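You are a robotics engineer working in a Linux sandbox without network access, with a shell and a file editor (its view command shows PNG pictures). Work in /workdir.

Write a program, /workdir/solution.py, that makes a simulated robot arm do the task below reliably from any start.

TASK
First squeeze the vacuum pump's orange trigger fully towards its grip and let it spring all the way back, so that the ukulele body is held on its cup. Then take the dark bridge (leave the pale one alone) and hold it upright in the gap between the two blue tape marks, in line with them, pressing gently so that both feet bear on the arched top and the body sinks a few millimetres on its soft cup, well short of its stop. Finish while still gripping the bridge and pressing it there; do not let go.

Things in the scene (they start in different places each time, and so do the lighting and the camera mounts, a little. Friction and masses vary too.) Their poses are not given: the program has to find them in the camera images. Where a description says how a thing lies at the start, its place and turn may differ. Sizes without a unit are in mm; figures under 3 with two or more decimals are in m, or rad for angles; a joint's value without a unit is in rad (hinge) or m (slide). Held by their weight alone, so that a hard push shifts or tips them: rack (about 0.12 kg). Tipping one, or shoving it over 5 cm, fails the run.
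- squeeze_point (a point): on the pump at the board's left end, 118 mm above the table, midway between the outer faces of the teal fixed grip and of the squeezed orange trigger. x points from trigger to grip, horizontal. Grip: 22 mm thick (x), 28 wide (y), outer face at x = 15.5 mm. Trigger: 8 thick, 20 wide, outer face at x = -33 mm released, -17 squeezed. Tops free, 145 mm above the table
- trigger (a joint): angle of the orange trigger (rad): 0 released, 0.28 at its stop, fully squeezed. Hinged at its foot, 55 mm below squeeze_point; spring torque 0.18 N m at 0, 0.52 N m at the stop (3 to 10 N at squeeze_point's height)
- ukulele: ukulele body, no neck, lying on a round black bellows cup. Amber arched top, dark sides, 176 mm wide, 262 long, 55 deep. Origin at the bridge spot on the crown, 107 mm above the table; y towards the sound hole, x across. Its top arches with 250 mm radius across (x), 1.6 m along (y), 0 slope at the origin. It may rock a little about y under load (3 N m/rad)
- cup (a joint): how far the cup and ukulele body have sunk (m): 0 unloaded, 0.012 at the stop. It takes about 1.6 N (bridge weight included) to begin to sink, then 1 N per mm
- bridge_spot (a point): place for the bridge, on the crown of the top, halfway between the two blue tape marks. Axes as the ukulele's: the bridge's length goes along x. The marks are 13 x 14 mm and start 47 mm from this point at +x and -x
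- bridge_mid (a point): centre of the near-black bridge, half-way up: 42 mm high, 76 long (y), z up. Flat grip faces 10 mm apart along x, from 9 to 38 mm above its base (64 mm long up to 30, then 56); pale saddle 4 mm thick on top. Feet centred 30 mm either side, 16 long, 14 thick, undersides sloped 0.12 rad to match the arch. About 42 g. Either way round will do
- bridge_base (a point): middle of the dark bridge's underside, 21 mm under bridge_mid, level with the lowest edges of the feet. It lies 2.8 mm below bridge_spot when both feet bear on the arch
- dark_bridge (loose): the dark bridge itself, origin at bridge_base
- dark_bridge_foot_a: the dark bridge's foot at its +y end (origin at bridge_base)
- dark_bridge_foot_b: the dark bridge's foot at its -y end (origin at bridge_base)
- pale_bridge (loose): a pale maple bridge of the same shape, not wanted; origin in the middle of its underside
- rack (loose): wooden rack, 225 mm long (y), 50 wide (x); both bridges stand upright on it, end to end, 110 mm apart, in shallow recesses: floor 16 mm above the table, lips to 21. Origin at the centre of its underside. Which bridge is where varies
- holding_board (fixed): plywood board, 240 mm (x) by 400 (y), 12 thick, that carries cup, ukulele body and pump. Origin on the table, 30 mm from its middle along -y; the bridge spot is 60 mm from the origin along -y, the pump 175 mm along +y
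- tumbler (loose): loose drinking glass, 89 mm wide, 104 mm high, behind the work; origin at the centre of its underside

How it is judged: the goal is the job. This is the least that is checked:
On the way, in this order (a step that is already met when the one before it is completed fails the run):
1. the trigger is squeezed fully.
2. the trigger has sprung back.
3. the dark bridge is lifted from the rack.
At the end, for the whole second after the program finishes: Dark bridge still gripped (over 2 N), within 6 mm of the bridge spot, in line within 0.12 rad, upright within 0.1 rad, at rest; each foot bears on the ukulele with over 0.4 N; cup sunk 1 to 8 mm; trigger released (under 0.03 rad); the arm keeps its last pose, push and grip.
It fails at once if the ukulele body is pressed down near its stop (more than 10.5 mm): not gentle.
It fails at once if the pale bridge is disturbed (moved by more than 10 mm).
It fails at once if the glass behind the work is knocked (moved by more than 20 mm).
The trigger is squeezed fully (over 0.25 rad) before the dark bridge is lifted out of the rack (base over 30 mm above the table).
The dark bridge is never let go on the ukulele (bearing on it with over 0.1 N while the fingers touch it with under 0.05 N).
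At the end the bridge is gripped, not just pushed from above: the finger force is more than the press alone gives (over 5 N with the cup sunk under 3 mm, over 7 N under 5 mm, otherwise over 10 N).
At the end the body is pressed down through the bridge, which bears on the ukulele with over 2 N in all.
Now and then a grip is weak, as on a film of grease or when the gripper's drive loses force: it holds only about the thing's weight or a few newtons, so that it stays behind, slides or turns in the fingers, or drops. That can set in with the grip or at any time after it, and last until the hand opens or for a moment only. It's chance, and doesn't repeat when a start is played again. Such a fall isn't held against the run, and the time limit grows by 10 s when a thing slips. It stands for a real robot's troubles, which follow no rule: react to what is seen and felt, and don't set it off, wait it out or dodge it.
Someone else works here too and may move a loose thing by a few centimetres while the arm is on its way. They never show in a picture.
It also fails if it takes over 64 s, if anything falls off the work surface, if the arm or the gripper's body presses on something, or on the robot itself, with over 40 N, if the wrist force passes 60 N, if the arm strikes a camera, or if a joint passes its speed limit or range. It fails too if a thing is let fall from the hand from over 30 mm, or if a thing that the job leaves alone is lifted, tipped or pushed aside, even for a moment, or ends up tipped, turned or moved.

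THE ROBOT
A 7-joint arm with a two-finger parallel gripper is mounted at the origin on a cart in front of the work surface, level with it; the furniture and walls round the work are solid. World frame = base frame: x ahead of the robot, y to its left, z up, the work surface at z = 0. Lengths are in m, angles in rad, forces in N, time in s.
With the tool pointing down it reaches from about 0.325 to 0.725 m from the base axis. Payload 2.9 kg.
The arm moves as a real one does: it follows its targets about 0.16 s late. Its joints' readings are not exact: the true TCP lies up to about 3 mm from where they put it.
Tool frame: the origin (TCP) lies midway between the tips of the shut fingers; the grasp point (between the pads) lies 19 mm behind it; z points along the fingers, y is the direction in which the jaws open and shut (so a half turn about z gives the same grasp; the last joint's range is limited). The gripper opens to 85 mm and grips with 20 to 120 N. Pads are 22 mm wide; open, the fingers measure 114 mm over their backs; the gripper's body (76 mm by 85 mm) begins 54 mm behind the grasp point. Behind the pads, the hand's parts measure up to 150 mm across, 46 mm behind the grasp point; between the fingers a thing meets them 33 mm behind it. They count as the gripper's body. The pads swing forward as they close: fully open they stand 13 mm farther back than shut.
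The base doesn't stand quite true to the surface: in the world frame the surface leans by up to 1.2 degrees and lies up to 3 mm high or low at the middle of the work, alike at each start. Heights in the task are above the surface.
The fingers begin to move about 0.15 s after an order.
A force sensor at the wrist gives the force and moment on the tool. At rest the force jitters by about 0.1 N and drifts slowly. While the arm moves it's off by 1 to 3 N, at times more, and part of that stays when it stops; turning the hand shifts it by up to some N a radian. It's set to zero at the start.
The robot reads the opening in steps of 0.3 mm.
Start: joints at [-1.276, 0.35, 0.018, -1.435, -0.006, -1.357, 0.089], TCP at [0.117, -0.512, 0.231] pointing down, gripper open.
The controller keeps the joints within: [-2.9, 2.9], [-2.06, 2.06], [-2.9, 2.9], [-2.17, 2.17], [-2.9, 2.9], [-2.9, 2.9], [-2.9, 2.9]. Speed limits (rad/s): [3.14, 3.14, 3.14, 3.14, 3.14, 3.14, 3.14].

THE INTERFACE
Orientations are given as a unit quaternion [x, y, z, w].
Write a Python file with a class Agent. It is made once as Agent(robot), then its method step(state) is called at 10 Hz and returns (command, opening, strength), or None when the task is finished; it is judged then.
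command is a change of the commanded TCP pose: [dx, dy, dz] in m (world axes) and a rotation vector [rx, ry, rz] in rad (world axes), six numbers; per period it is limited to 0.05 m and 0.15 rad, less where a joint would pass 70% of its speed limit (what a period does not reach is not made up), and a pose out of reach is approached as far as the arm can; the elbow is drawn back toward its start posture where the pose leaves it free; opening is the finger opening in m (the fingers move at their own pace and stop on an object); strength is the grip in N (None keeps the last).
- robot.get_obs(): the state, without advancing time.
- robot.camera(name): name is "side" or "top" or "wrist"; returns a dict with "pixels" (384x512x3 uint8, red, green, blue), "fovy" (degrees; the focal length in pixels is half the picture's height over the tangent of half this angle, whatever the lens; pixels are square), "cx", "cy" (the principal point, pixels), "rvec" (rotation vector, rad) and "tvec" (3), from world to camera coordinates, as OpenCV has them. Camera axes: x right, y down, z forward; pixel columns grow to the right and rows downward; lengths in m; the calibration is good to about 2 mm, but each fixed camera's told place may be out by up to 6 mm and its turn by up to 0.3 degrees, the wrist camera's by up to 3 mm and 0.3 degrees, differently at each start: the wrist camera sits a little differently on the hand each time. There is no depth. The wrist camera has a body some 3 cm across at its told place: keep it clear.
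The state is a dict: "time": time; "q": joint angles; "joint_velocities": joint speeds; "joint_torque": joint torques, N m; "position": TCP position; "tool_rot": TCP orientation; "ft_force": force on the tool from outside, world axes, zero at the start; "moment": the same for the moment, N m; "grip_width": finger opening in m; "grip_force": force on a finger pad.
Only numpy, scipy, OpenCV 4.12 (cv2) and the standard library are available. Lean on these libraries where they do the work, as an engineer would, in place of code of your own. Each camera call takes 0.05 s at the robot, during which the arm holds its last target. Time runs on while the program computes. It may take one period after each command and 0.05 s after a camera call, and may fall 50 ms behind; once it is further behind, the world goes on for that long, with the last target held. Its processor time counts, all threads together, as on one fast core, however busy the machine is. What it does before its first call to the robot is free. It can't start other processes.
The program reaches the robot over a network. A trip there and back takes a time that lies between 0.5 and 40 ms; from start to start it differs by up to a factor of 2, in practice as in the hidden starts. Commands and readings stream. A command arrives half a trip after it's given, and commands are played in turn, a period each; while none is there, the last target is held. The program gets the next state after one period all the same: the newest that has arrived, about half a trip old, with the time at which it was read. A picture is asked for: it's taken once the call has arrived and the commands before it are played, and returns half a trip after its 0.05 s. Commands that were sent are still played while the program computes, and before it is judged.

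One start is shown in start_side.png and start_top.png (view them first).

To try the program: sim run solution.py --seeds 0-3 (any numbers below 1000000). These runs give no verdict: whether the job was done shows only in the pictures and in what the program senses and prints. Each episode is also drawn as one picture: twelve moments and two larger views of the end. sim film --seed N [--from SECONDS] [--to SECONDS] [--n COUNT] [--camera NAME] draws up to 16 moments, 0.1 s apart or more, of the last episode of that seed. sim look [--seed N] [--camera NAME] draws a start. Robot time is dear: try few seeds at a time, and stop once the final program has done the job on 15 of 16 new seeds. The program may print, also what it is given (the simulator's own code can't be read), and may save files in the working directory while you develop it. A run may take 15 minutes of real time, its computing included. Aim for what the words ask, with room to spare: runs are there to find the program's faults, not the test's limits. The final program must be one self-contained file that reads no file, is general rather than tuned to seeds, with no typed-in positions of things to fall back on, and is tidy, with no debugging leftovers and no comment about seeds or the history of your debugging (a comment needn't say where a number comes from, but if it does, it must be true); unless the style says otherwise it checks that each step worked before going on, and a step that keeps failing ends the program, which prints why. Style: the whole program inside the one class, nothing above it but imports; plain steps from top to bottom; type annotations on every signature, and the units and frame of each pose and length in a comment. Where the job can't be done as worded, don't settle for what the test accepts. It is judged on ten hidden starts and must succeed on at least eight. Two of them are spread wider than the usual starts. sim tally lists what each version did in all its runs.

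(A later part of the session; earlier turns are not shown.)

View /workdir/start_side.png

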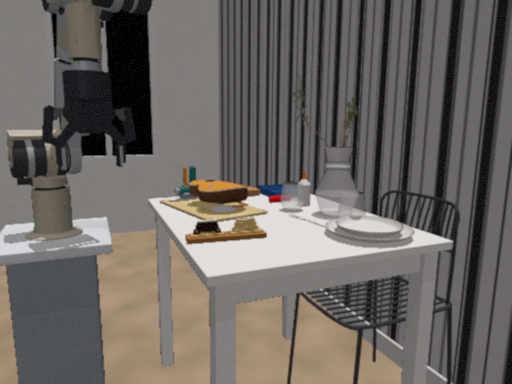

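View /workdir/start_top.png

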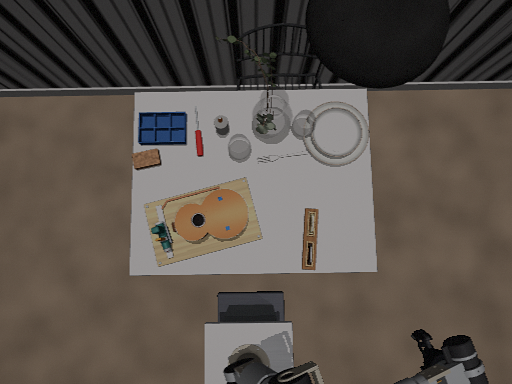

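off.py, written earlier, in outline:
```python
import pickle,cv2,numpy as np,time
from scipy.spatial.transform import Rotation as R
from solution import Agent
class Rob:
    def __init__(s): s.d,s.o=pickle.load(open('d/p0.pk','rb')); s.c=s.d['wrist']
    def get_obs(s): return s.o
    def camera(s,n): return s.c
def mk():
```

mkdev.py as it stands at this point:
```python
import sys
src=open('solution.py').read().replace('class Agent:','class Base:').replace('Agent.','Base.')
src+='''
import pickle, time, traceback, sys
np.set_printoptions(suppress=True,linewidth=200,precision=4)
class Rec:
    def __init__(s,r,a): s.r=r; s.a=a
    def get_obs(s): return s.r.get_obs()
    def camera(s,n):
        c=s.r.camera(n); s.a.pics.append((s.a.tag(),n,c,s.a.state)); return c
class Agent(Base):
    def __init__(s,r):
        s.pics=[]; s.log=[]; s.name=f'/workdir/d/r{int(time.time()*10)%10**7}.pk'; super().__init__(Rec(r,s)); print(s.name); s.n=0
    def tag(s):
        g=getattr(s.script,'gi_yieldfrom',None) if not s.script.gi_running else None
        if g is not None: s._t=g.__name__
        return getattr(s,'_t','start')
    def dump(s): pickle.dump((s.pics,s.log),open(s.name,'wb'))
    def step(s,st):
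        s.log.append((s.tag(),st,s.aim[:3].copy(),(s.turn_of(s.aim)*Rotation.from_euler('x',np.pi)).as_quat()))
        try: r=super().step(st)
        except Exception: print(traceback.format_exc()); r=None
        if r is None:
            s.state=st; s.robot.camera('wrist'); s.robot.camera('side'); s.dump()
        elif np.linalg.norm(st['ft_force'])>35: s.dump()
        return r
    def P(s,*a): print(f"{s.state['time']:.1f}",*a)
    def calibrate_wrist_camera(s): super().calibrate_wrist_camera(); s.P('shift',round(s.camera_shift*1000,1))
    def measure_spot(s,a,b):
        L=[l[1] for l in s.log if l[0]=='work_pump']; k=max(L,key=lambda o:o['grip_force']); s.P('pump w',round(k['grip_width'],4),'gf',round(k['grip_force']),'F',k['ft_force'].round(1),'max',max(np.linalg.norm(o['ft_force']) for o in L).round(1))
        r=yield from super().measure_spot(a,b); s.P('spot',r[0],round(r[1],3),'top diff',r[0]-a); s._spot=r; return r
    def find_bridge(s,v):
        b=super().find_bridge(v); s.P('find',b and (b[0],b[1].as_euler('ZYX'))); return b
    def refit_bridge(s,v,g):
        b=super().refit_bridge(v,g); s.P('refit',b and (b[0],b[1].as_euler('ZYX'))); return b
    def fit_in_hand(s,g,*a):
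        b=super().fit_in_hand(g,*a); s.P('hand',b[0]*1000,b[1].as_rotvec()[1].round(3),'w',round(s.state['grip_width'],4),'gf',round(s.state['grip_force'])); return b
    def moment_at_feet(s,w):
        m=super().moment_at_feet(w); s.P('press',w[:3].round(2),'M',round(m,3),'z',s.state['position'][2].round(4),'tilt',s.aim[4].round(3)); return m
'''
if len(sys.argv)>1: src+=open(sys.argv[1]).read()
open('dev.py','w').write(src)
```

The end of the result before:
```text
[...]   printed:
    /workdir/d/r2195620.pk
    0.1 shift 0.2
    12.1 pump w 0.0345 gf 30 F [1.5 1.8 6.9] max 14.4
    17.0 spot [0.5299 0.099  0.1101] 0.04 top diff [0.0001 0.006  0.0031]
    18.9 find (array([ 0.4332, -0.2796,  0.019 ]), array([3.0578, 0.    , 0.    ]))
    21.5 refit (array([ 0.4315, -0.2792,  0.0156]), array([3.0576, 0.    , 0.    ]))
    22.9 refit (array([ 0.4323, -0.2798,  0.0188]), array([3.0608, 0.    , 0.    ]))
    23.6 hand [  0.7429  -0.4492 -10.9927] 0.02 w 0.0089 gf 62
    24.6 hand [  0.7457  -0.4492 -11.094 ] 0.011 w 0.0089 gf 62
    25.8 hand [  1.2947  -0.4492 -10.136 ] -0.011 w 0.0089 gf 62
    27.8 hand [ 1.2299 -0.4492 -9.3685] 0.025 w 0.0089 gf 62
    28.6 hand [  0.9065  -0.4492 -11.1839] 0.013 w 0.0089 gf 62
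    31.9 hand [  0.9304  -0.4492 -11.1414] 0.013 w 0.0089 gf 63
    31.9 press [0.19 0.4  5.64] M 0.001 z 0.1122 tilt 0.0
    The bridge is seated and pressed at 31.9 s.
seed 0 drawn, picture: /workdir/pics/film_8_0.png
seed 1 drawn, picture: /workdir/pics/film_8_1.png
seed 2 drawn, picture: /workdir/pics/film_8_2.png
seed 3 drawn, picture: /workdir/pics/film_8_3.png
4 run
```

```bash
cd /workdir; sed -i "s/r{int(time.time()\*10)%10\*\*7}.pk/r{__import__('os').urandom(3).hex()}.pk/" mkdev.py; sim film --seed 1 --from 23.8 --to 29 --n 16 --camera wrist
```

View /workdir/pics/film_8_1.png

```text
picture: /workdir/pics/part_0_1.png
```

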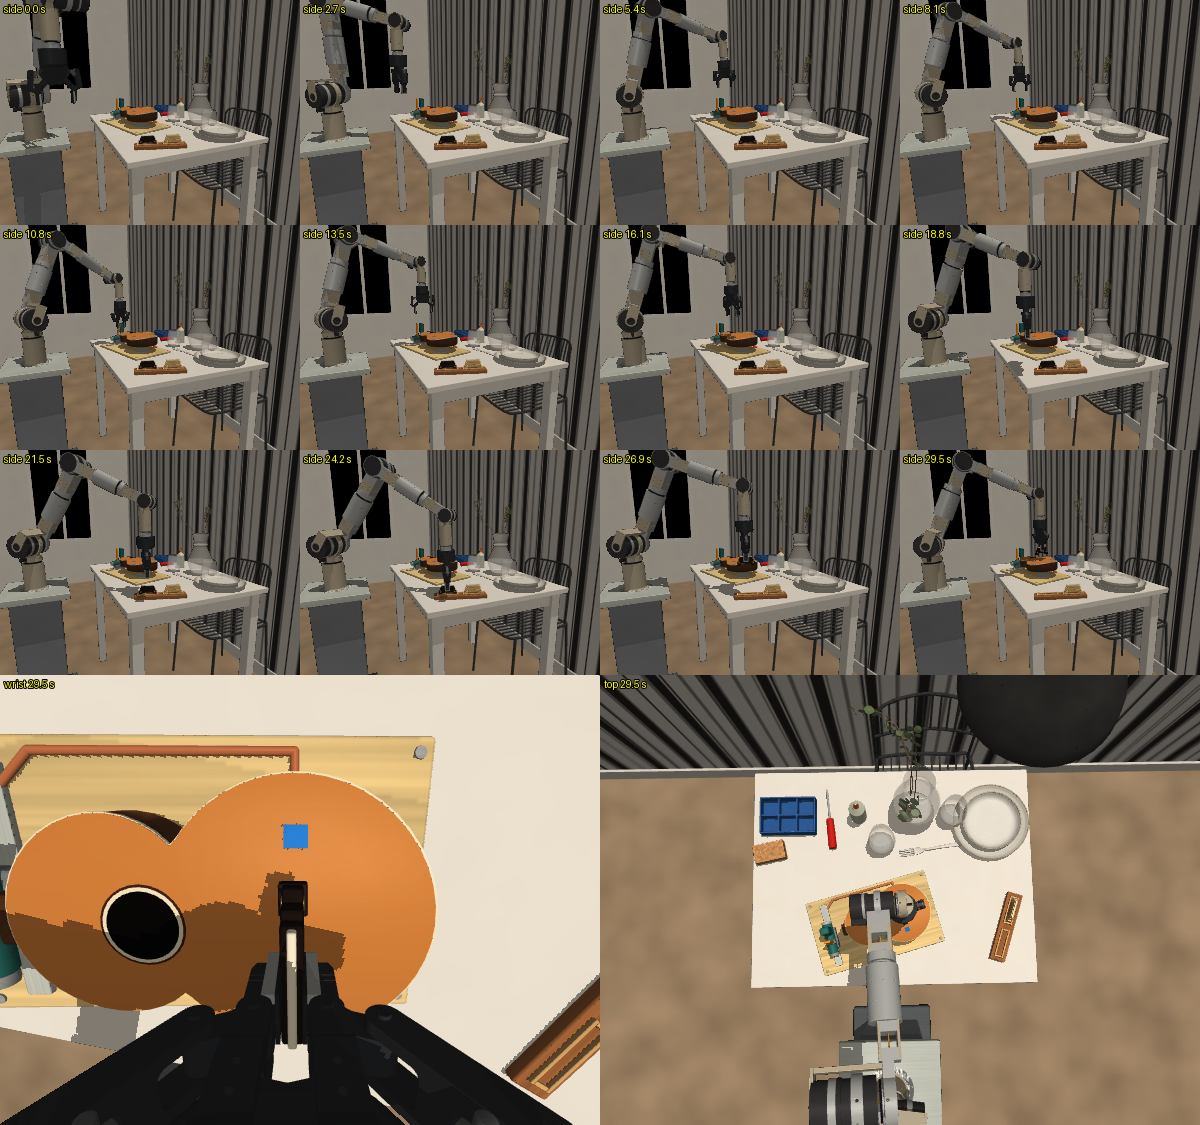

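```bash
cd /workdir; ls -la d; python3 -c "
import pickle
for f in ('r2195618','r2195620'):
    P,L=pickle.load(open(f'd/{f}.pk','rb')); print(L[-1][1]['time'])
"
```

View /workdir/pics/part_0_1.png

```text
total 35828
drwxr-xr-x 2 agent agent     4096 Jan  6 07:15 .
drwxr-xr-x 4 agent agent     4096 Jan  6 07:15 ..
-rw-r--r-- 1 agent agent  9631830 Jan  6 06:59 b6.pk
-rw-r--r-- 1 agent agent  1770904 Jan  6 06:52 p0.pk
-rw-r--r-- 1 agent agent  4813976 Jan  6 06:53 p1.pk
-rw-r--r-- 1 agent agent 10217247 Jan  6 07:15 r2195618.pk
-rw-r--r-- 1 agent agent 10233654 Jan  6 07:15 r2195620.pk
29.3333
31.8833
```

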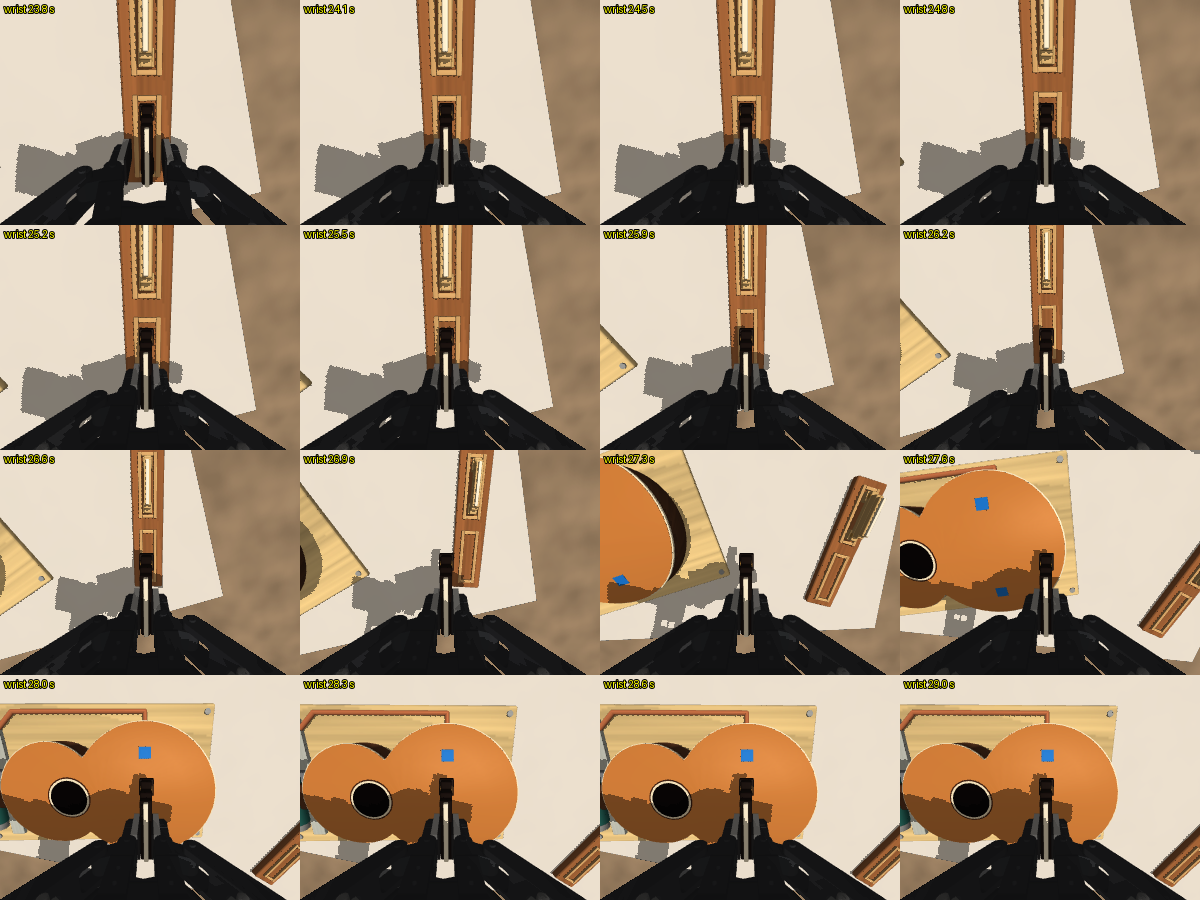

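```bash
cd /workdir; python3 mkdev.py; sim run dev.py --seeds 1 | tee o.txt; cat > t6.py <<'E'
from off import *
import sys,glob
r,a=mk(); rows=[]
for f in sorted(glob.glob('d/r*.pk')):
    P,L=pickle.load(open(f,'rb')); ims=[]
    for t,n,c,o in P:
        if n=='wrist' and t in('pick_bridge','seat_bridge'):
            r.c=c; v=a.look('wrist'); ims.append(np.hstack([cv2.applyColorMap((255*np.clip(v['value'],0,1)).astype('u1'),cv2.COLORMAP_JET)[150:340,232:280],np.dstack([v['dark'][150:340,232:280]*255]*3).astype('u1')]))
    rows.append(np.hstack((ims+[ims[0]*0]*9)[:8]))
cv2.imwrite('m.png',cv2.resize(np.vstack(rows),None,fx=2.5,fy=2.5,interpolation=0))
E
python3 t6.py;  python3 - <<'E'
import pickle,numpy as np
P,L=pickle.load(open('/workdir/d/r2195620.pk','rb'))
pp=None;s=''
for t,o,p,q in L:
    mv=pp is not None and np.linalg.norm(np.r_[p,q]-pp)>1e-9; pp=np.r_[p,q]
    if t!=s: print('\n',t,round(o['time'],1),end=' '); s=t
    print('M' if mv else '.',end='')
E
```

View /workdir/m.png

```text
seed 1: ran (6.65 s, 0.11 s of it while the program computed)
  peaks (forces smoothed over 0.04 s; joint_speed as a share of its limit): {'wrist_N': 1.04, 'joint_speed': 0.19}
  printed:
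    /workdir/d/r02fa40.pk
    0.1 shift -1.9
    Gave up at 5.1 s: the trigger is not to be seen
seed 1 drawn, picture: /workdir/pics/film_9_1.png
1 run

 start 0.0 .
 work_pump 0.4 MMMMMMMMMMMMMMMMMMMMMMMMMMMMMMMMMMMMMMMMMMM...MMMMMMM......................MMMMMMMMMMM........MM.M.....MM...MMMMMMMM
 measure_spot 12.2 MMMMMMMMMMMMMMMMMMMMMMMM.........................
 locate_bridge 17.1 MMMMMMMMMMMMMMMM...
 pick_bridge 19.1 MMMMMMMM.................MMMMMMMMMMM.........MMMMMMM..
 seat_bridge 24.8 MMMMMMMMMMMMMMMMMMMMMMMMMMMMMMMMMMMMMM......MMMMMMMMMMMMMMMMMMMMM.....
Traceback (most recent call last):
  File "/workdir/t6.py", line 9, in <module>
    rows.append(np.hstack((ims+[ims[0]*0]*9)[:8]))
                                ~~~^^^
IndexError: list index out of range
```

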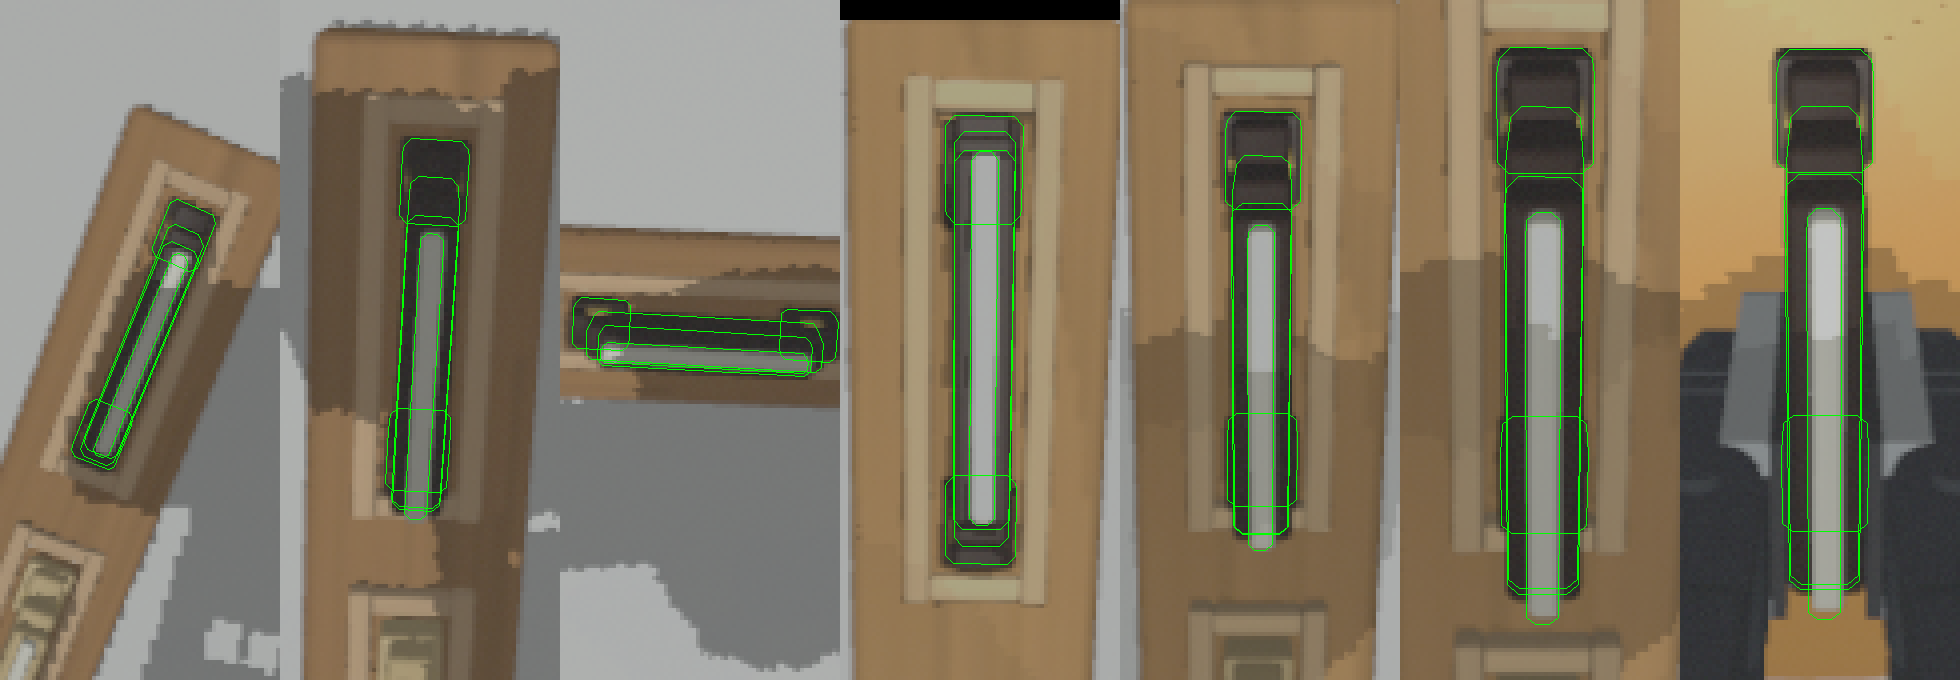

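```bash
cd /workdir; cat > t7.py <<'E'
from off import *
r,a=mk(); ims=[]
for f,i in (('r02fa40',2),('r02fa40',3),('r2195618',2),('r2195620',2),('b6',2)):
    P,L=pickle.load(open(f'd/{f}.pk','rb')); c=P[i][2]; r.c=c; v=a.look('wrist'); print(f,a.white); R_,G,B=v['rgb']
    q=cv2.applyColorMap((255*np.clip(B/(R_+1e-3)*1.5,0,1)).astype('u1'),cv2.COLORMAP_JET)
    ims.append(np.vstack([c['pixels'][...,::-1],q]))
    m=(B<.35*R_)&(R_>.2); m[130:]=0; m[:,:200]=0; m[:,300:]=0; print(np.percentile(np.c_[R_[m],G[m]/R_[m],B[m]/R_[m]],[10,50,90],axis=0), np.median(c['pixels'][m],0))
cv2.imwrite('m.png',np.hstack(ims[:1]+ims[2:]))
E
python3 t7.py
```

View /workdir/m.png

```text
r02fa40 [173. 169. 160.]
[[0.4509 0.6385 0.2183]
 [0.578  0.646  0.2487]
 [0.6012 0.6824 0.3327]] [100.  63.  23.]
r02fa40 [173. 169. 160.]
[[0.4509 0.6385 0.2183]
 [0.578  0.6463 0.2487]
 [0.6012 0.6824 0.3337]] [100.  63.  23.]
r2195618 [161. 161. 157.]
[[0.3602 0.5829 0.0593]
 [0.9193 0.5882 0.0693]
 [1.0745 0.623  0.1945]] [148.  87.  10.]
r2195620 [198. 200. 193.]
[[0.4394 0.594  0.054 ]
 [0.4949 0.61   0.1047]
 [0.9596 0.6188 0.1297]] [98. 60. 10.]
b6 [146. 148. 147.]
[[0.5521 0.5846 0.0671]
 [1.0068 0.6174 0.0676]
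 [1.0137 0.7332 0.129 ]] [147.  90.  10.]
```

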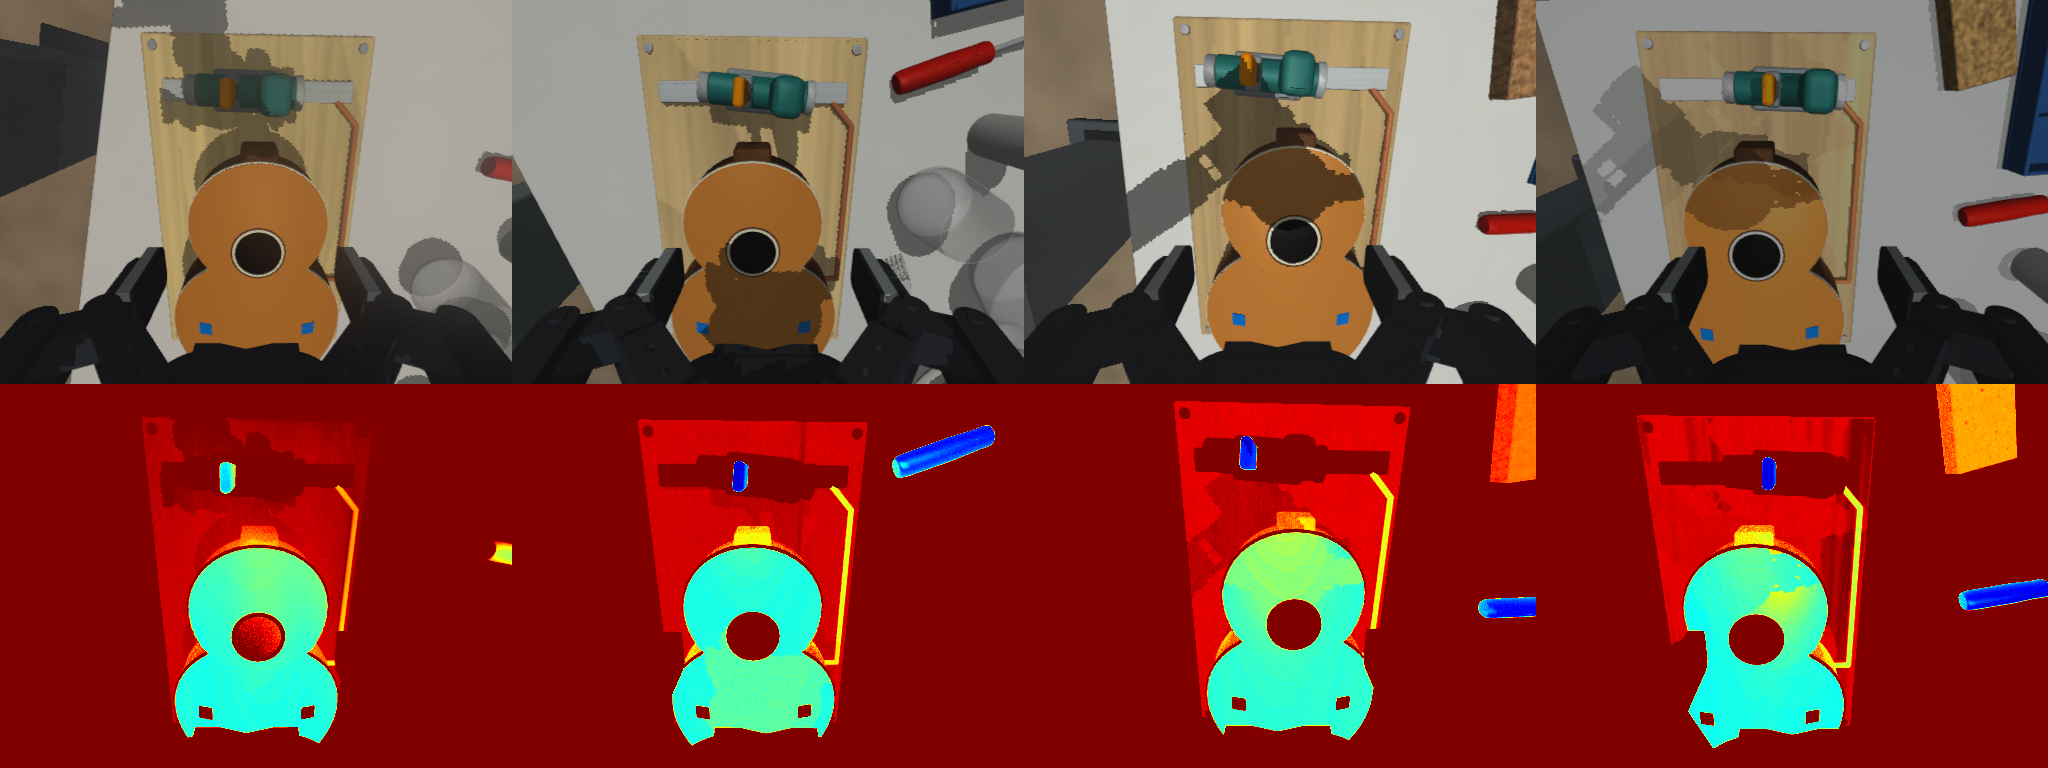

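```bash
cd /workdir; mkdir -p L; for s in $(seq 0 29); do f=$(sim look --seed $s --camera wrist | awk '{print $2}'); cp $f L/w$s.png; f=$(sim look --seed $s --camera top | awk '{print $2}'); cp $f L/t$s.png; done; python3 -c "
import cv2,numpy as np
for k in 'wt':
  c=[cv2.resize(cv2.imread(f'L/{k}{i}.png')[(slice(None),) if k=='w' else (slice(70,295),slice(105,405))],(340,255),interpolation=cv2.INTER_AREA) for i in range(30)]
  cv2.imwrite(f'm{k}.png',(255*(np.vstack([np.hstack(c[k*6:k*6+6]) for k in range(5)])/255)**.7).astype('u1'))
"; sim tally
```

View /workdir/mw.png

View /workdir/mt.png

```text
version 1, probe.py: 1 runs, on seeds 0; peak wrist force 1 N, highest fall 0 mm, largest shift of a thing to be left alone 0 mm
version 2, probe.py: 1 runs, on seeds 0; peak wrist force 1 N, highest fall 0 mm, largest shift of a thing to be left alone 0 mm
version 3, base.py: 2 runs, on seeds 4,6; peak wrist force 60 N, highest fall 0 mm, largest shift of a thing to be left alone 0 mm
version 4, dev.py: 4 runs, on seeds 0-3; peak wrist force 15 N, highest fall 0 mm, largest shift of a thing to be left alone 0 mm
version 5, dev.py: 1 runs, on seeds 1; peak wrist force 1 N, highest fall 0 mm, largest shift of a thing to be left alone 0 mm
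The program as it stands hasn't run.
```

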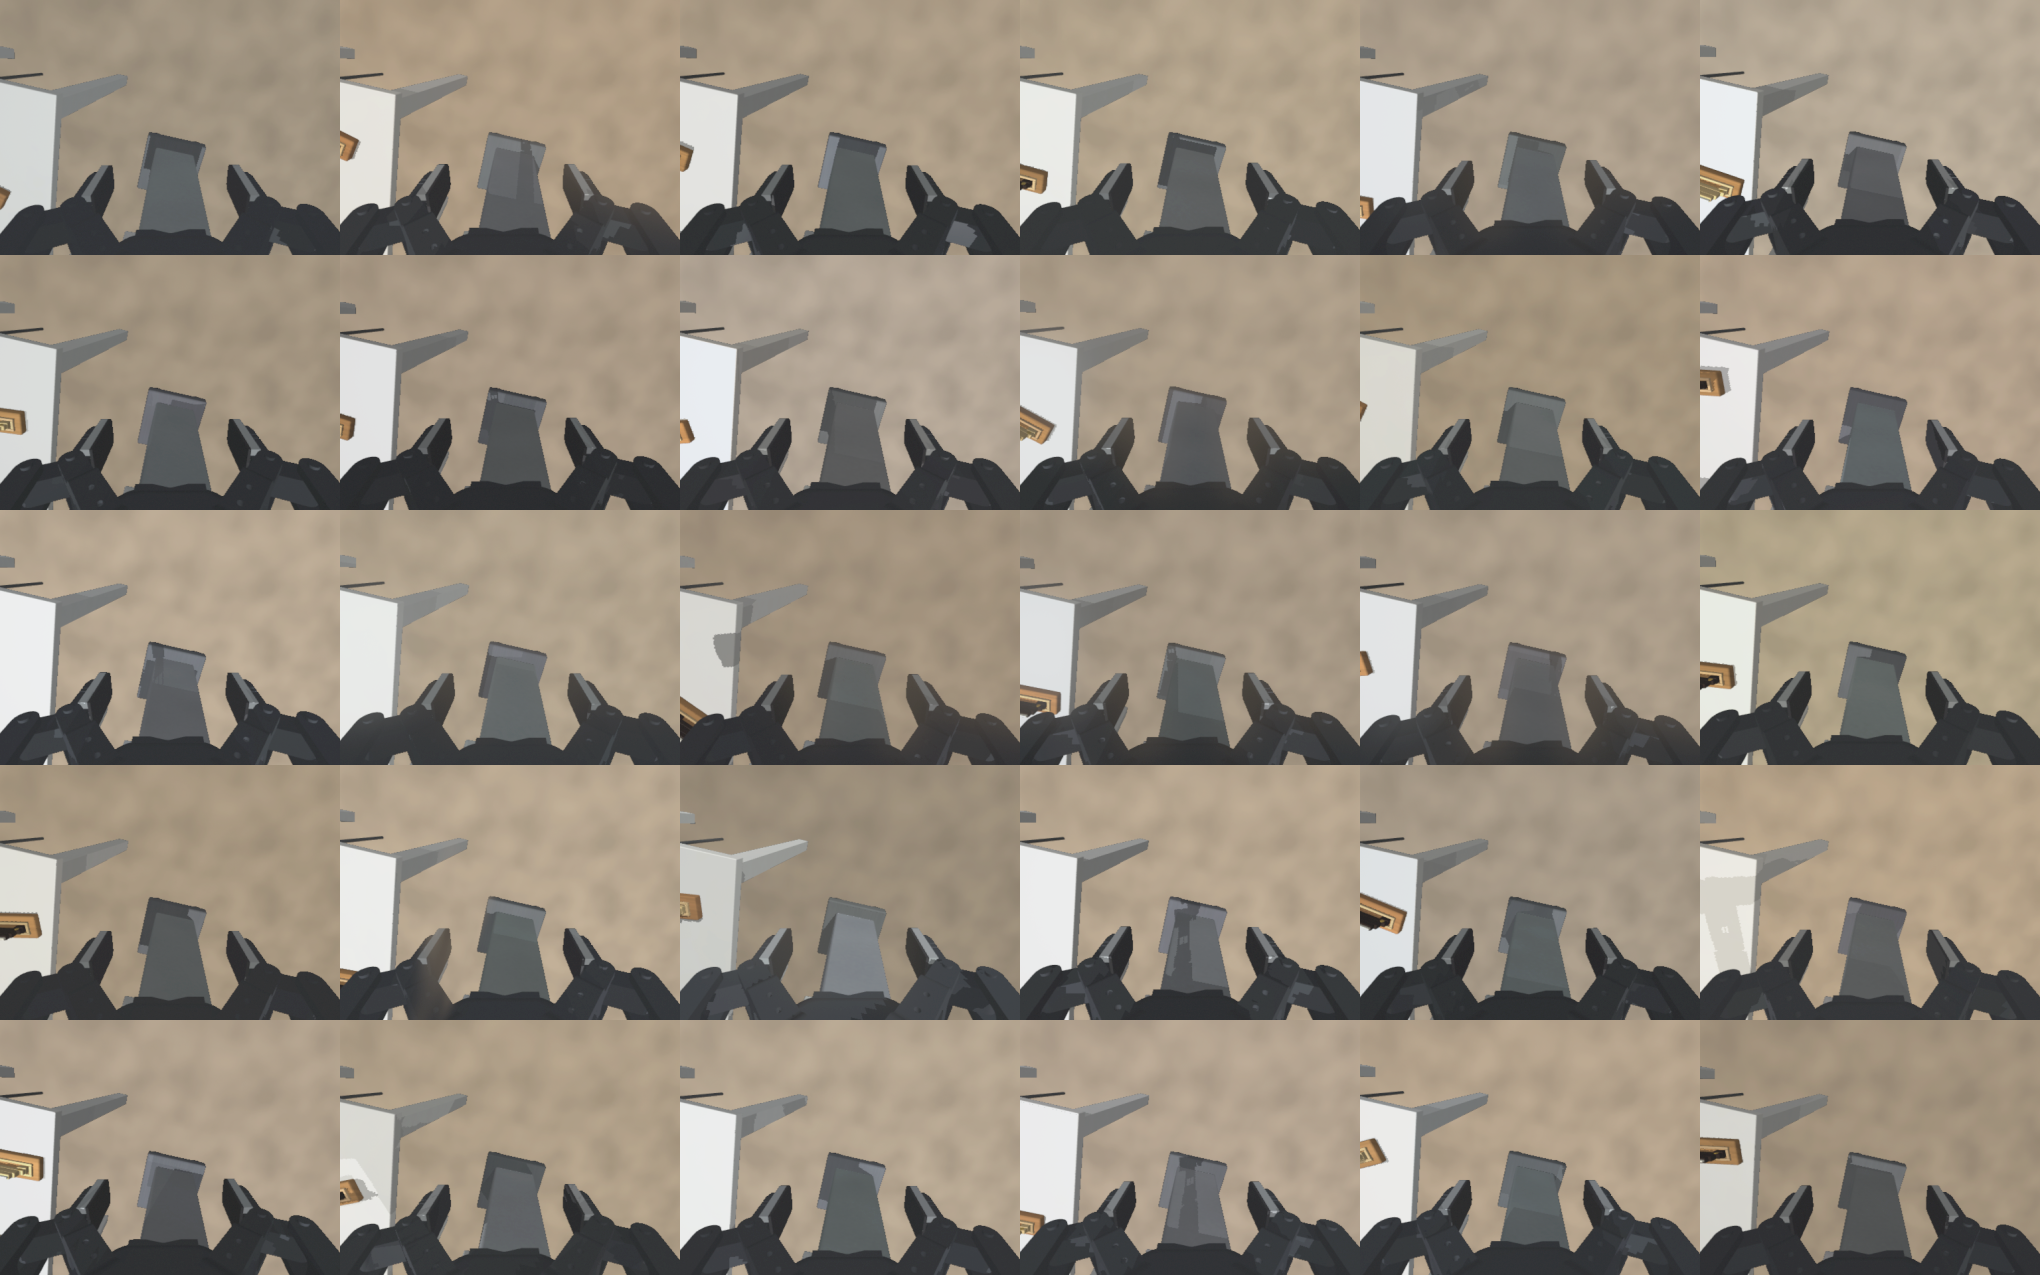

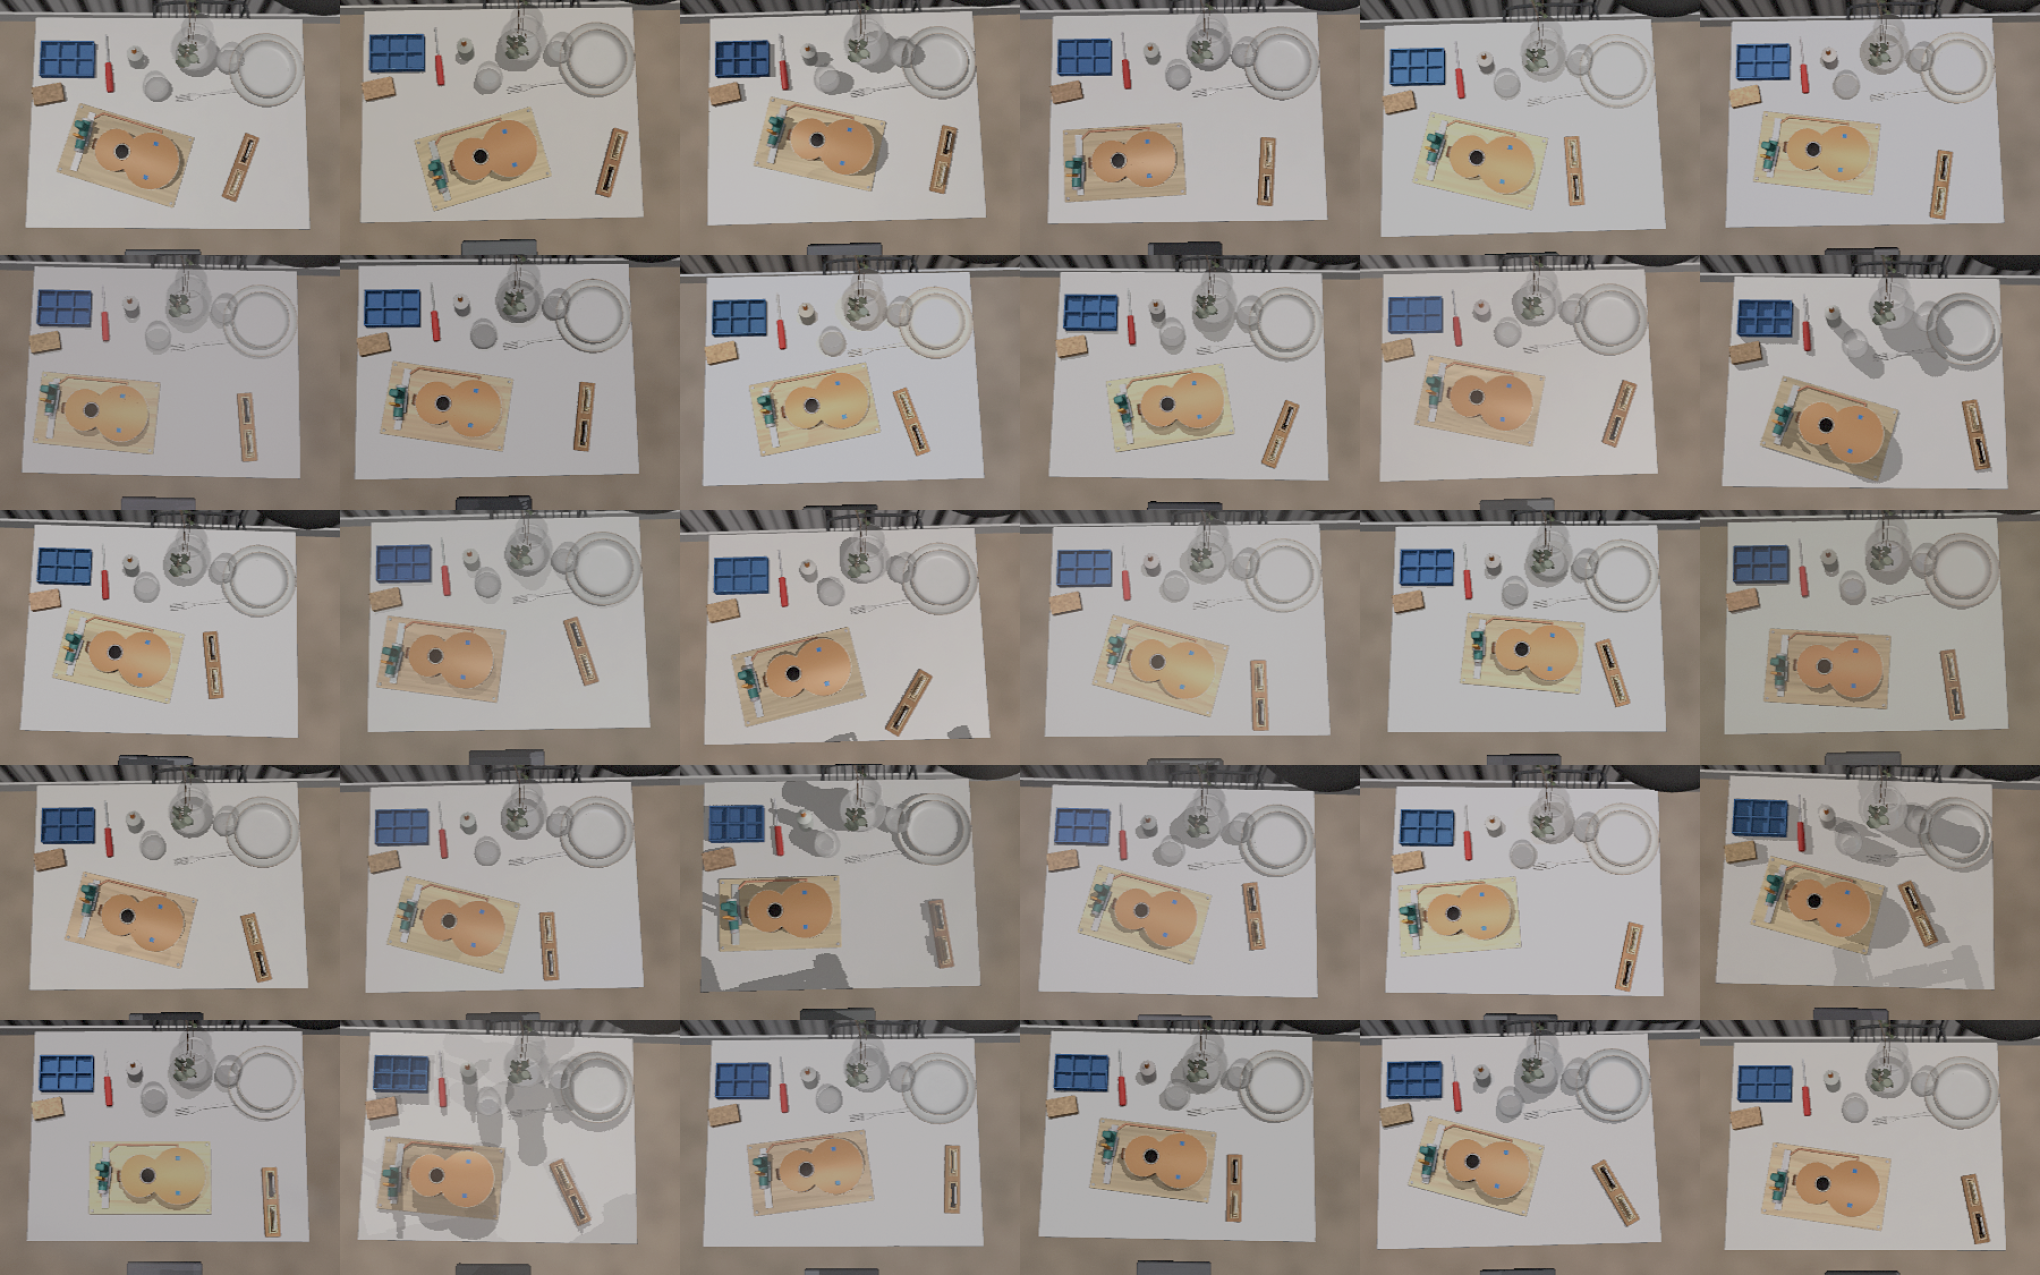

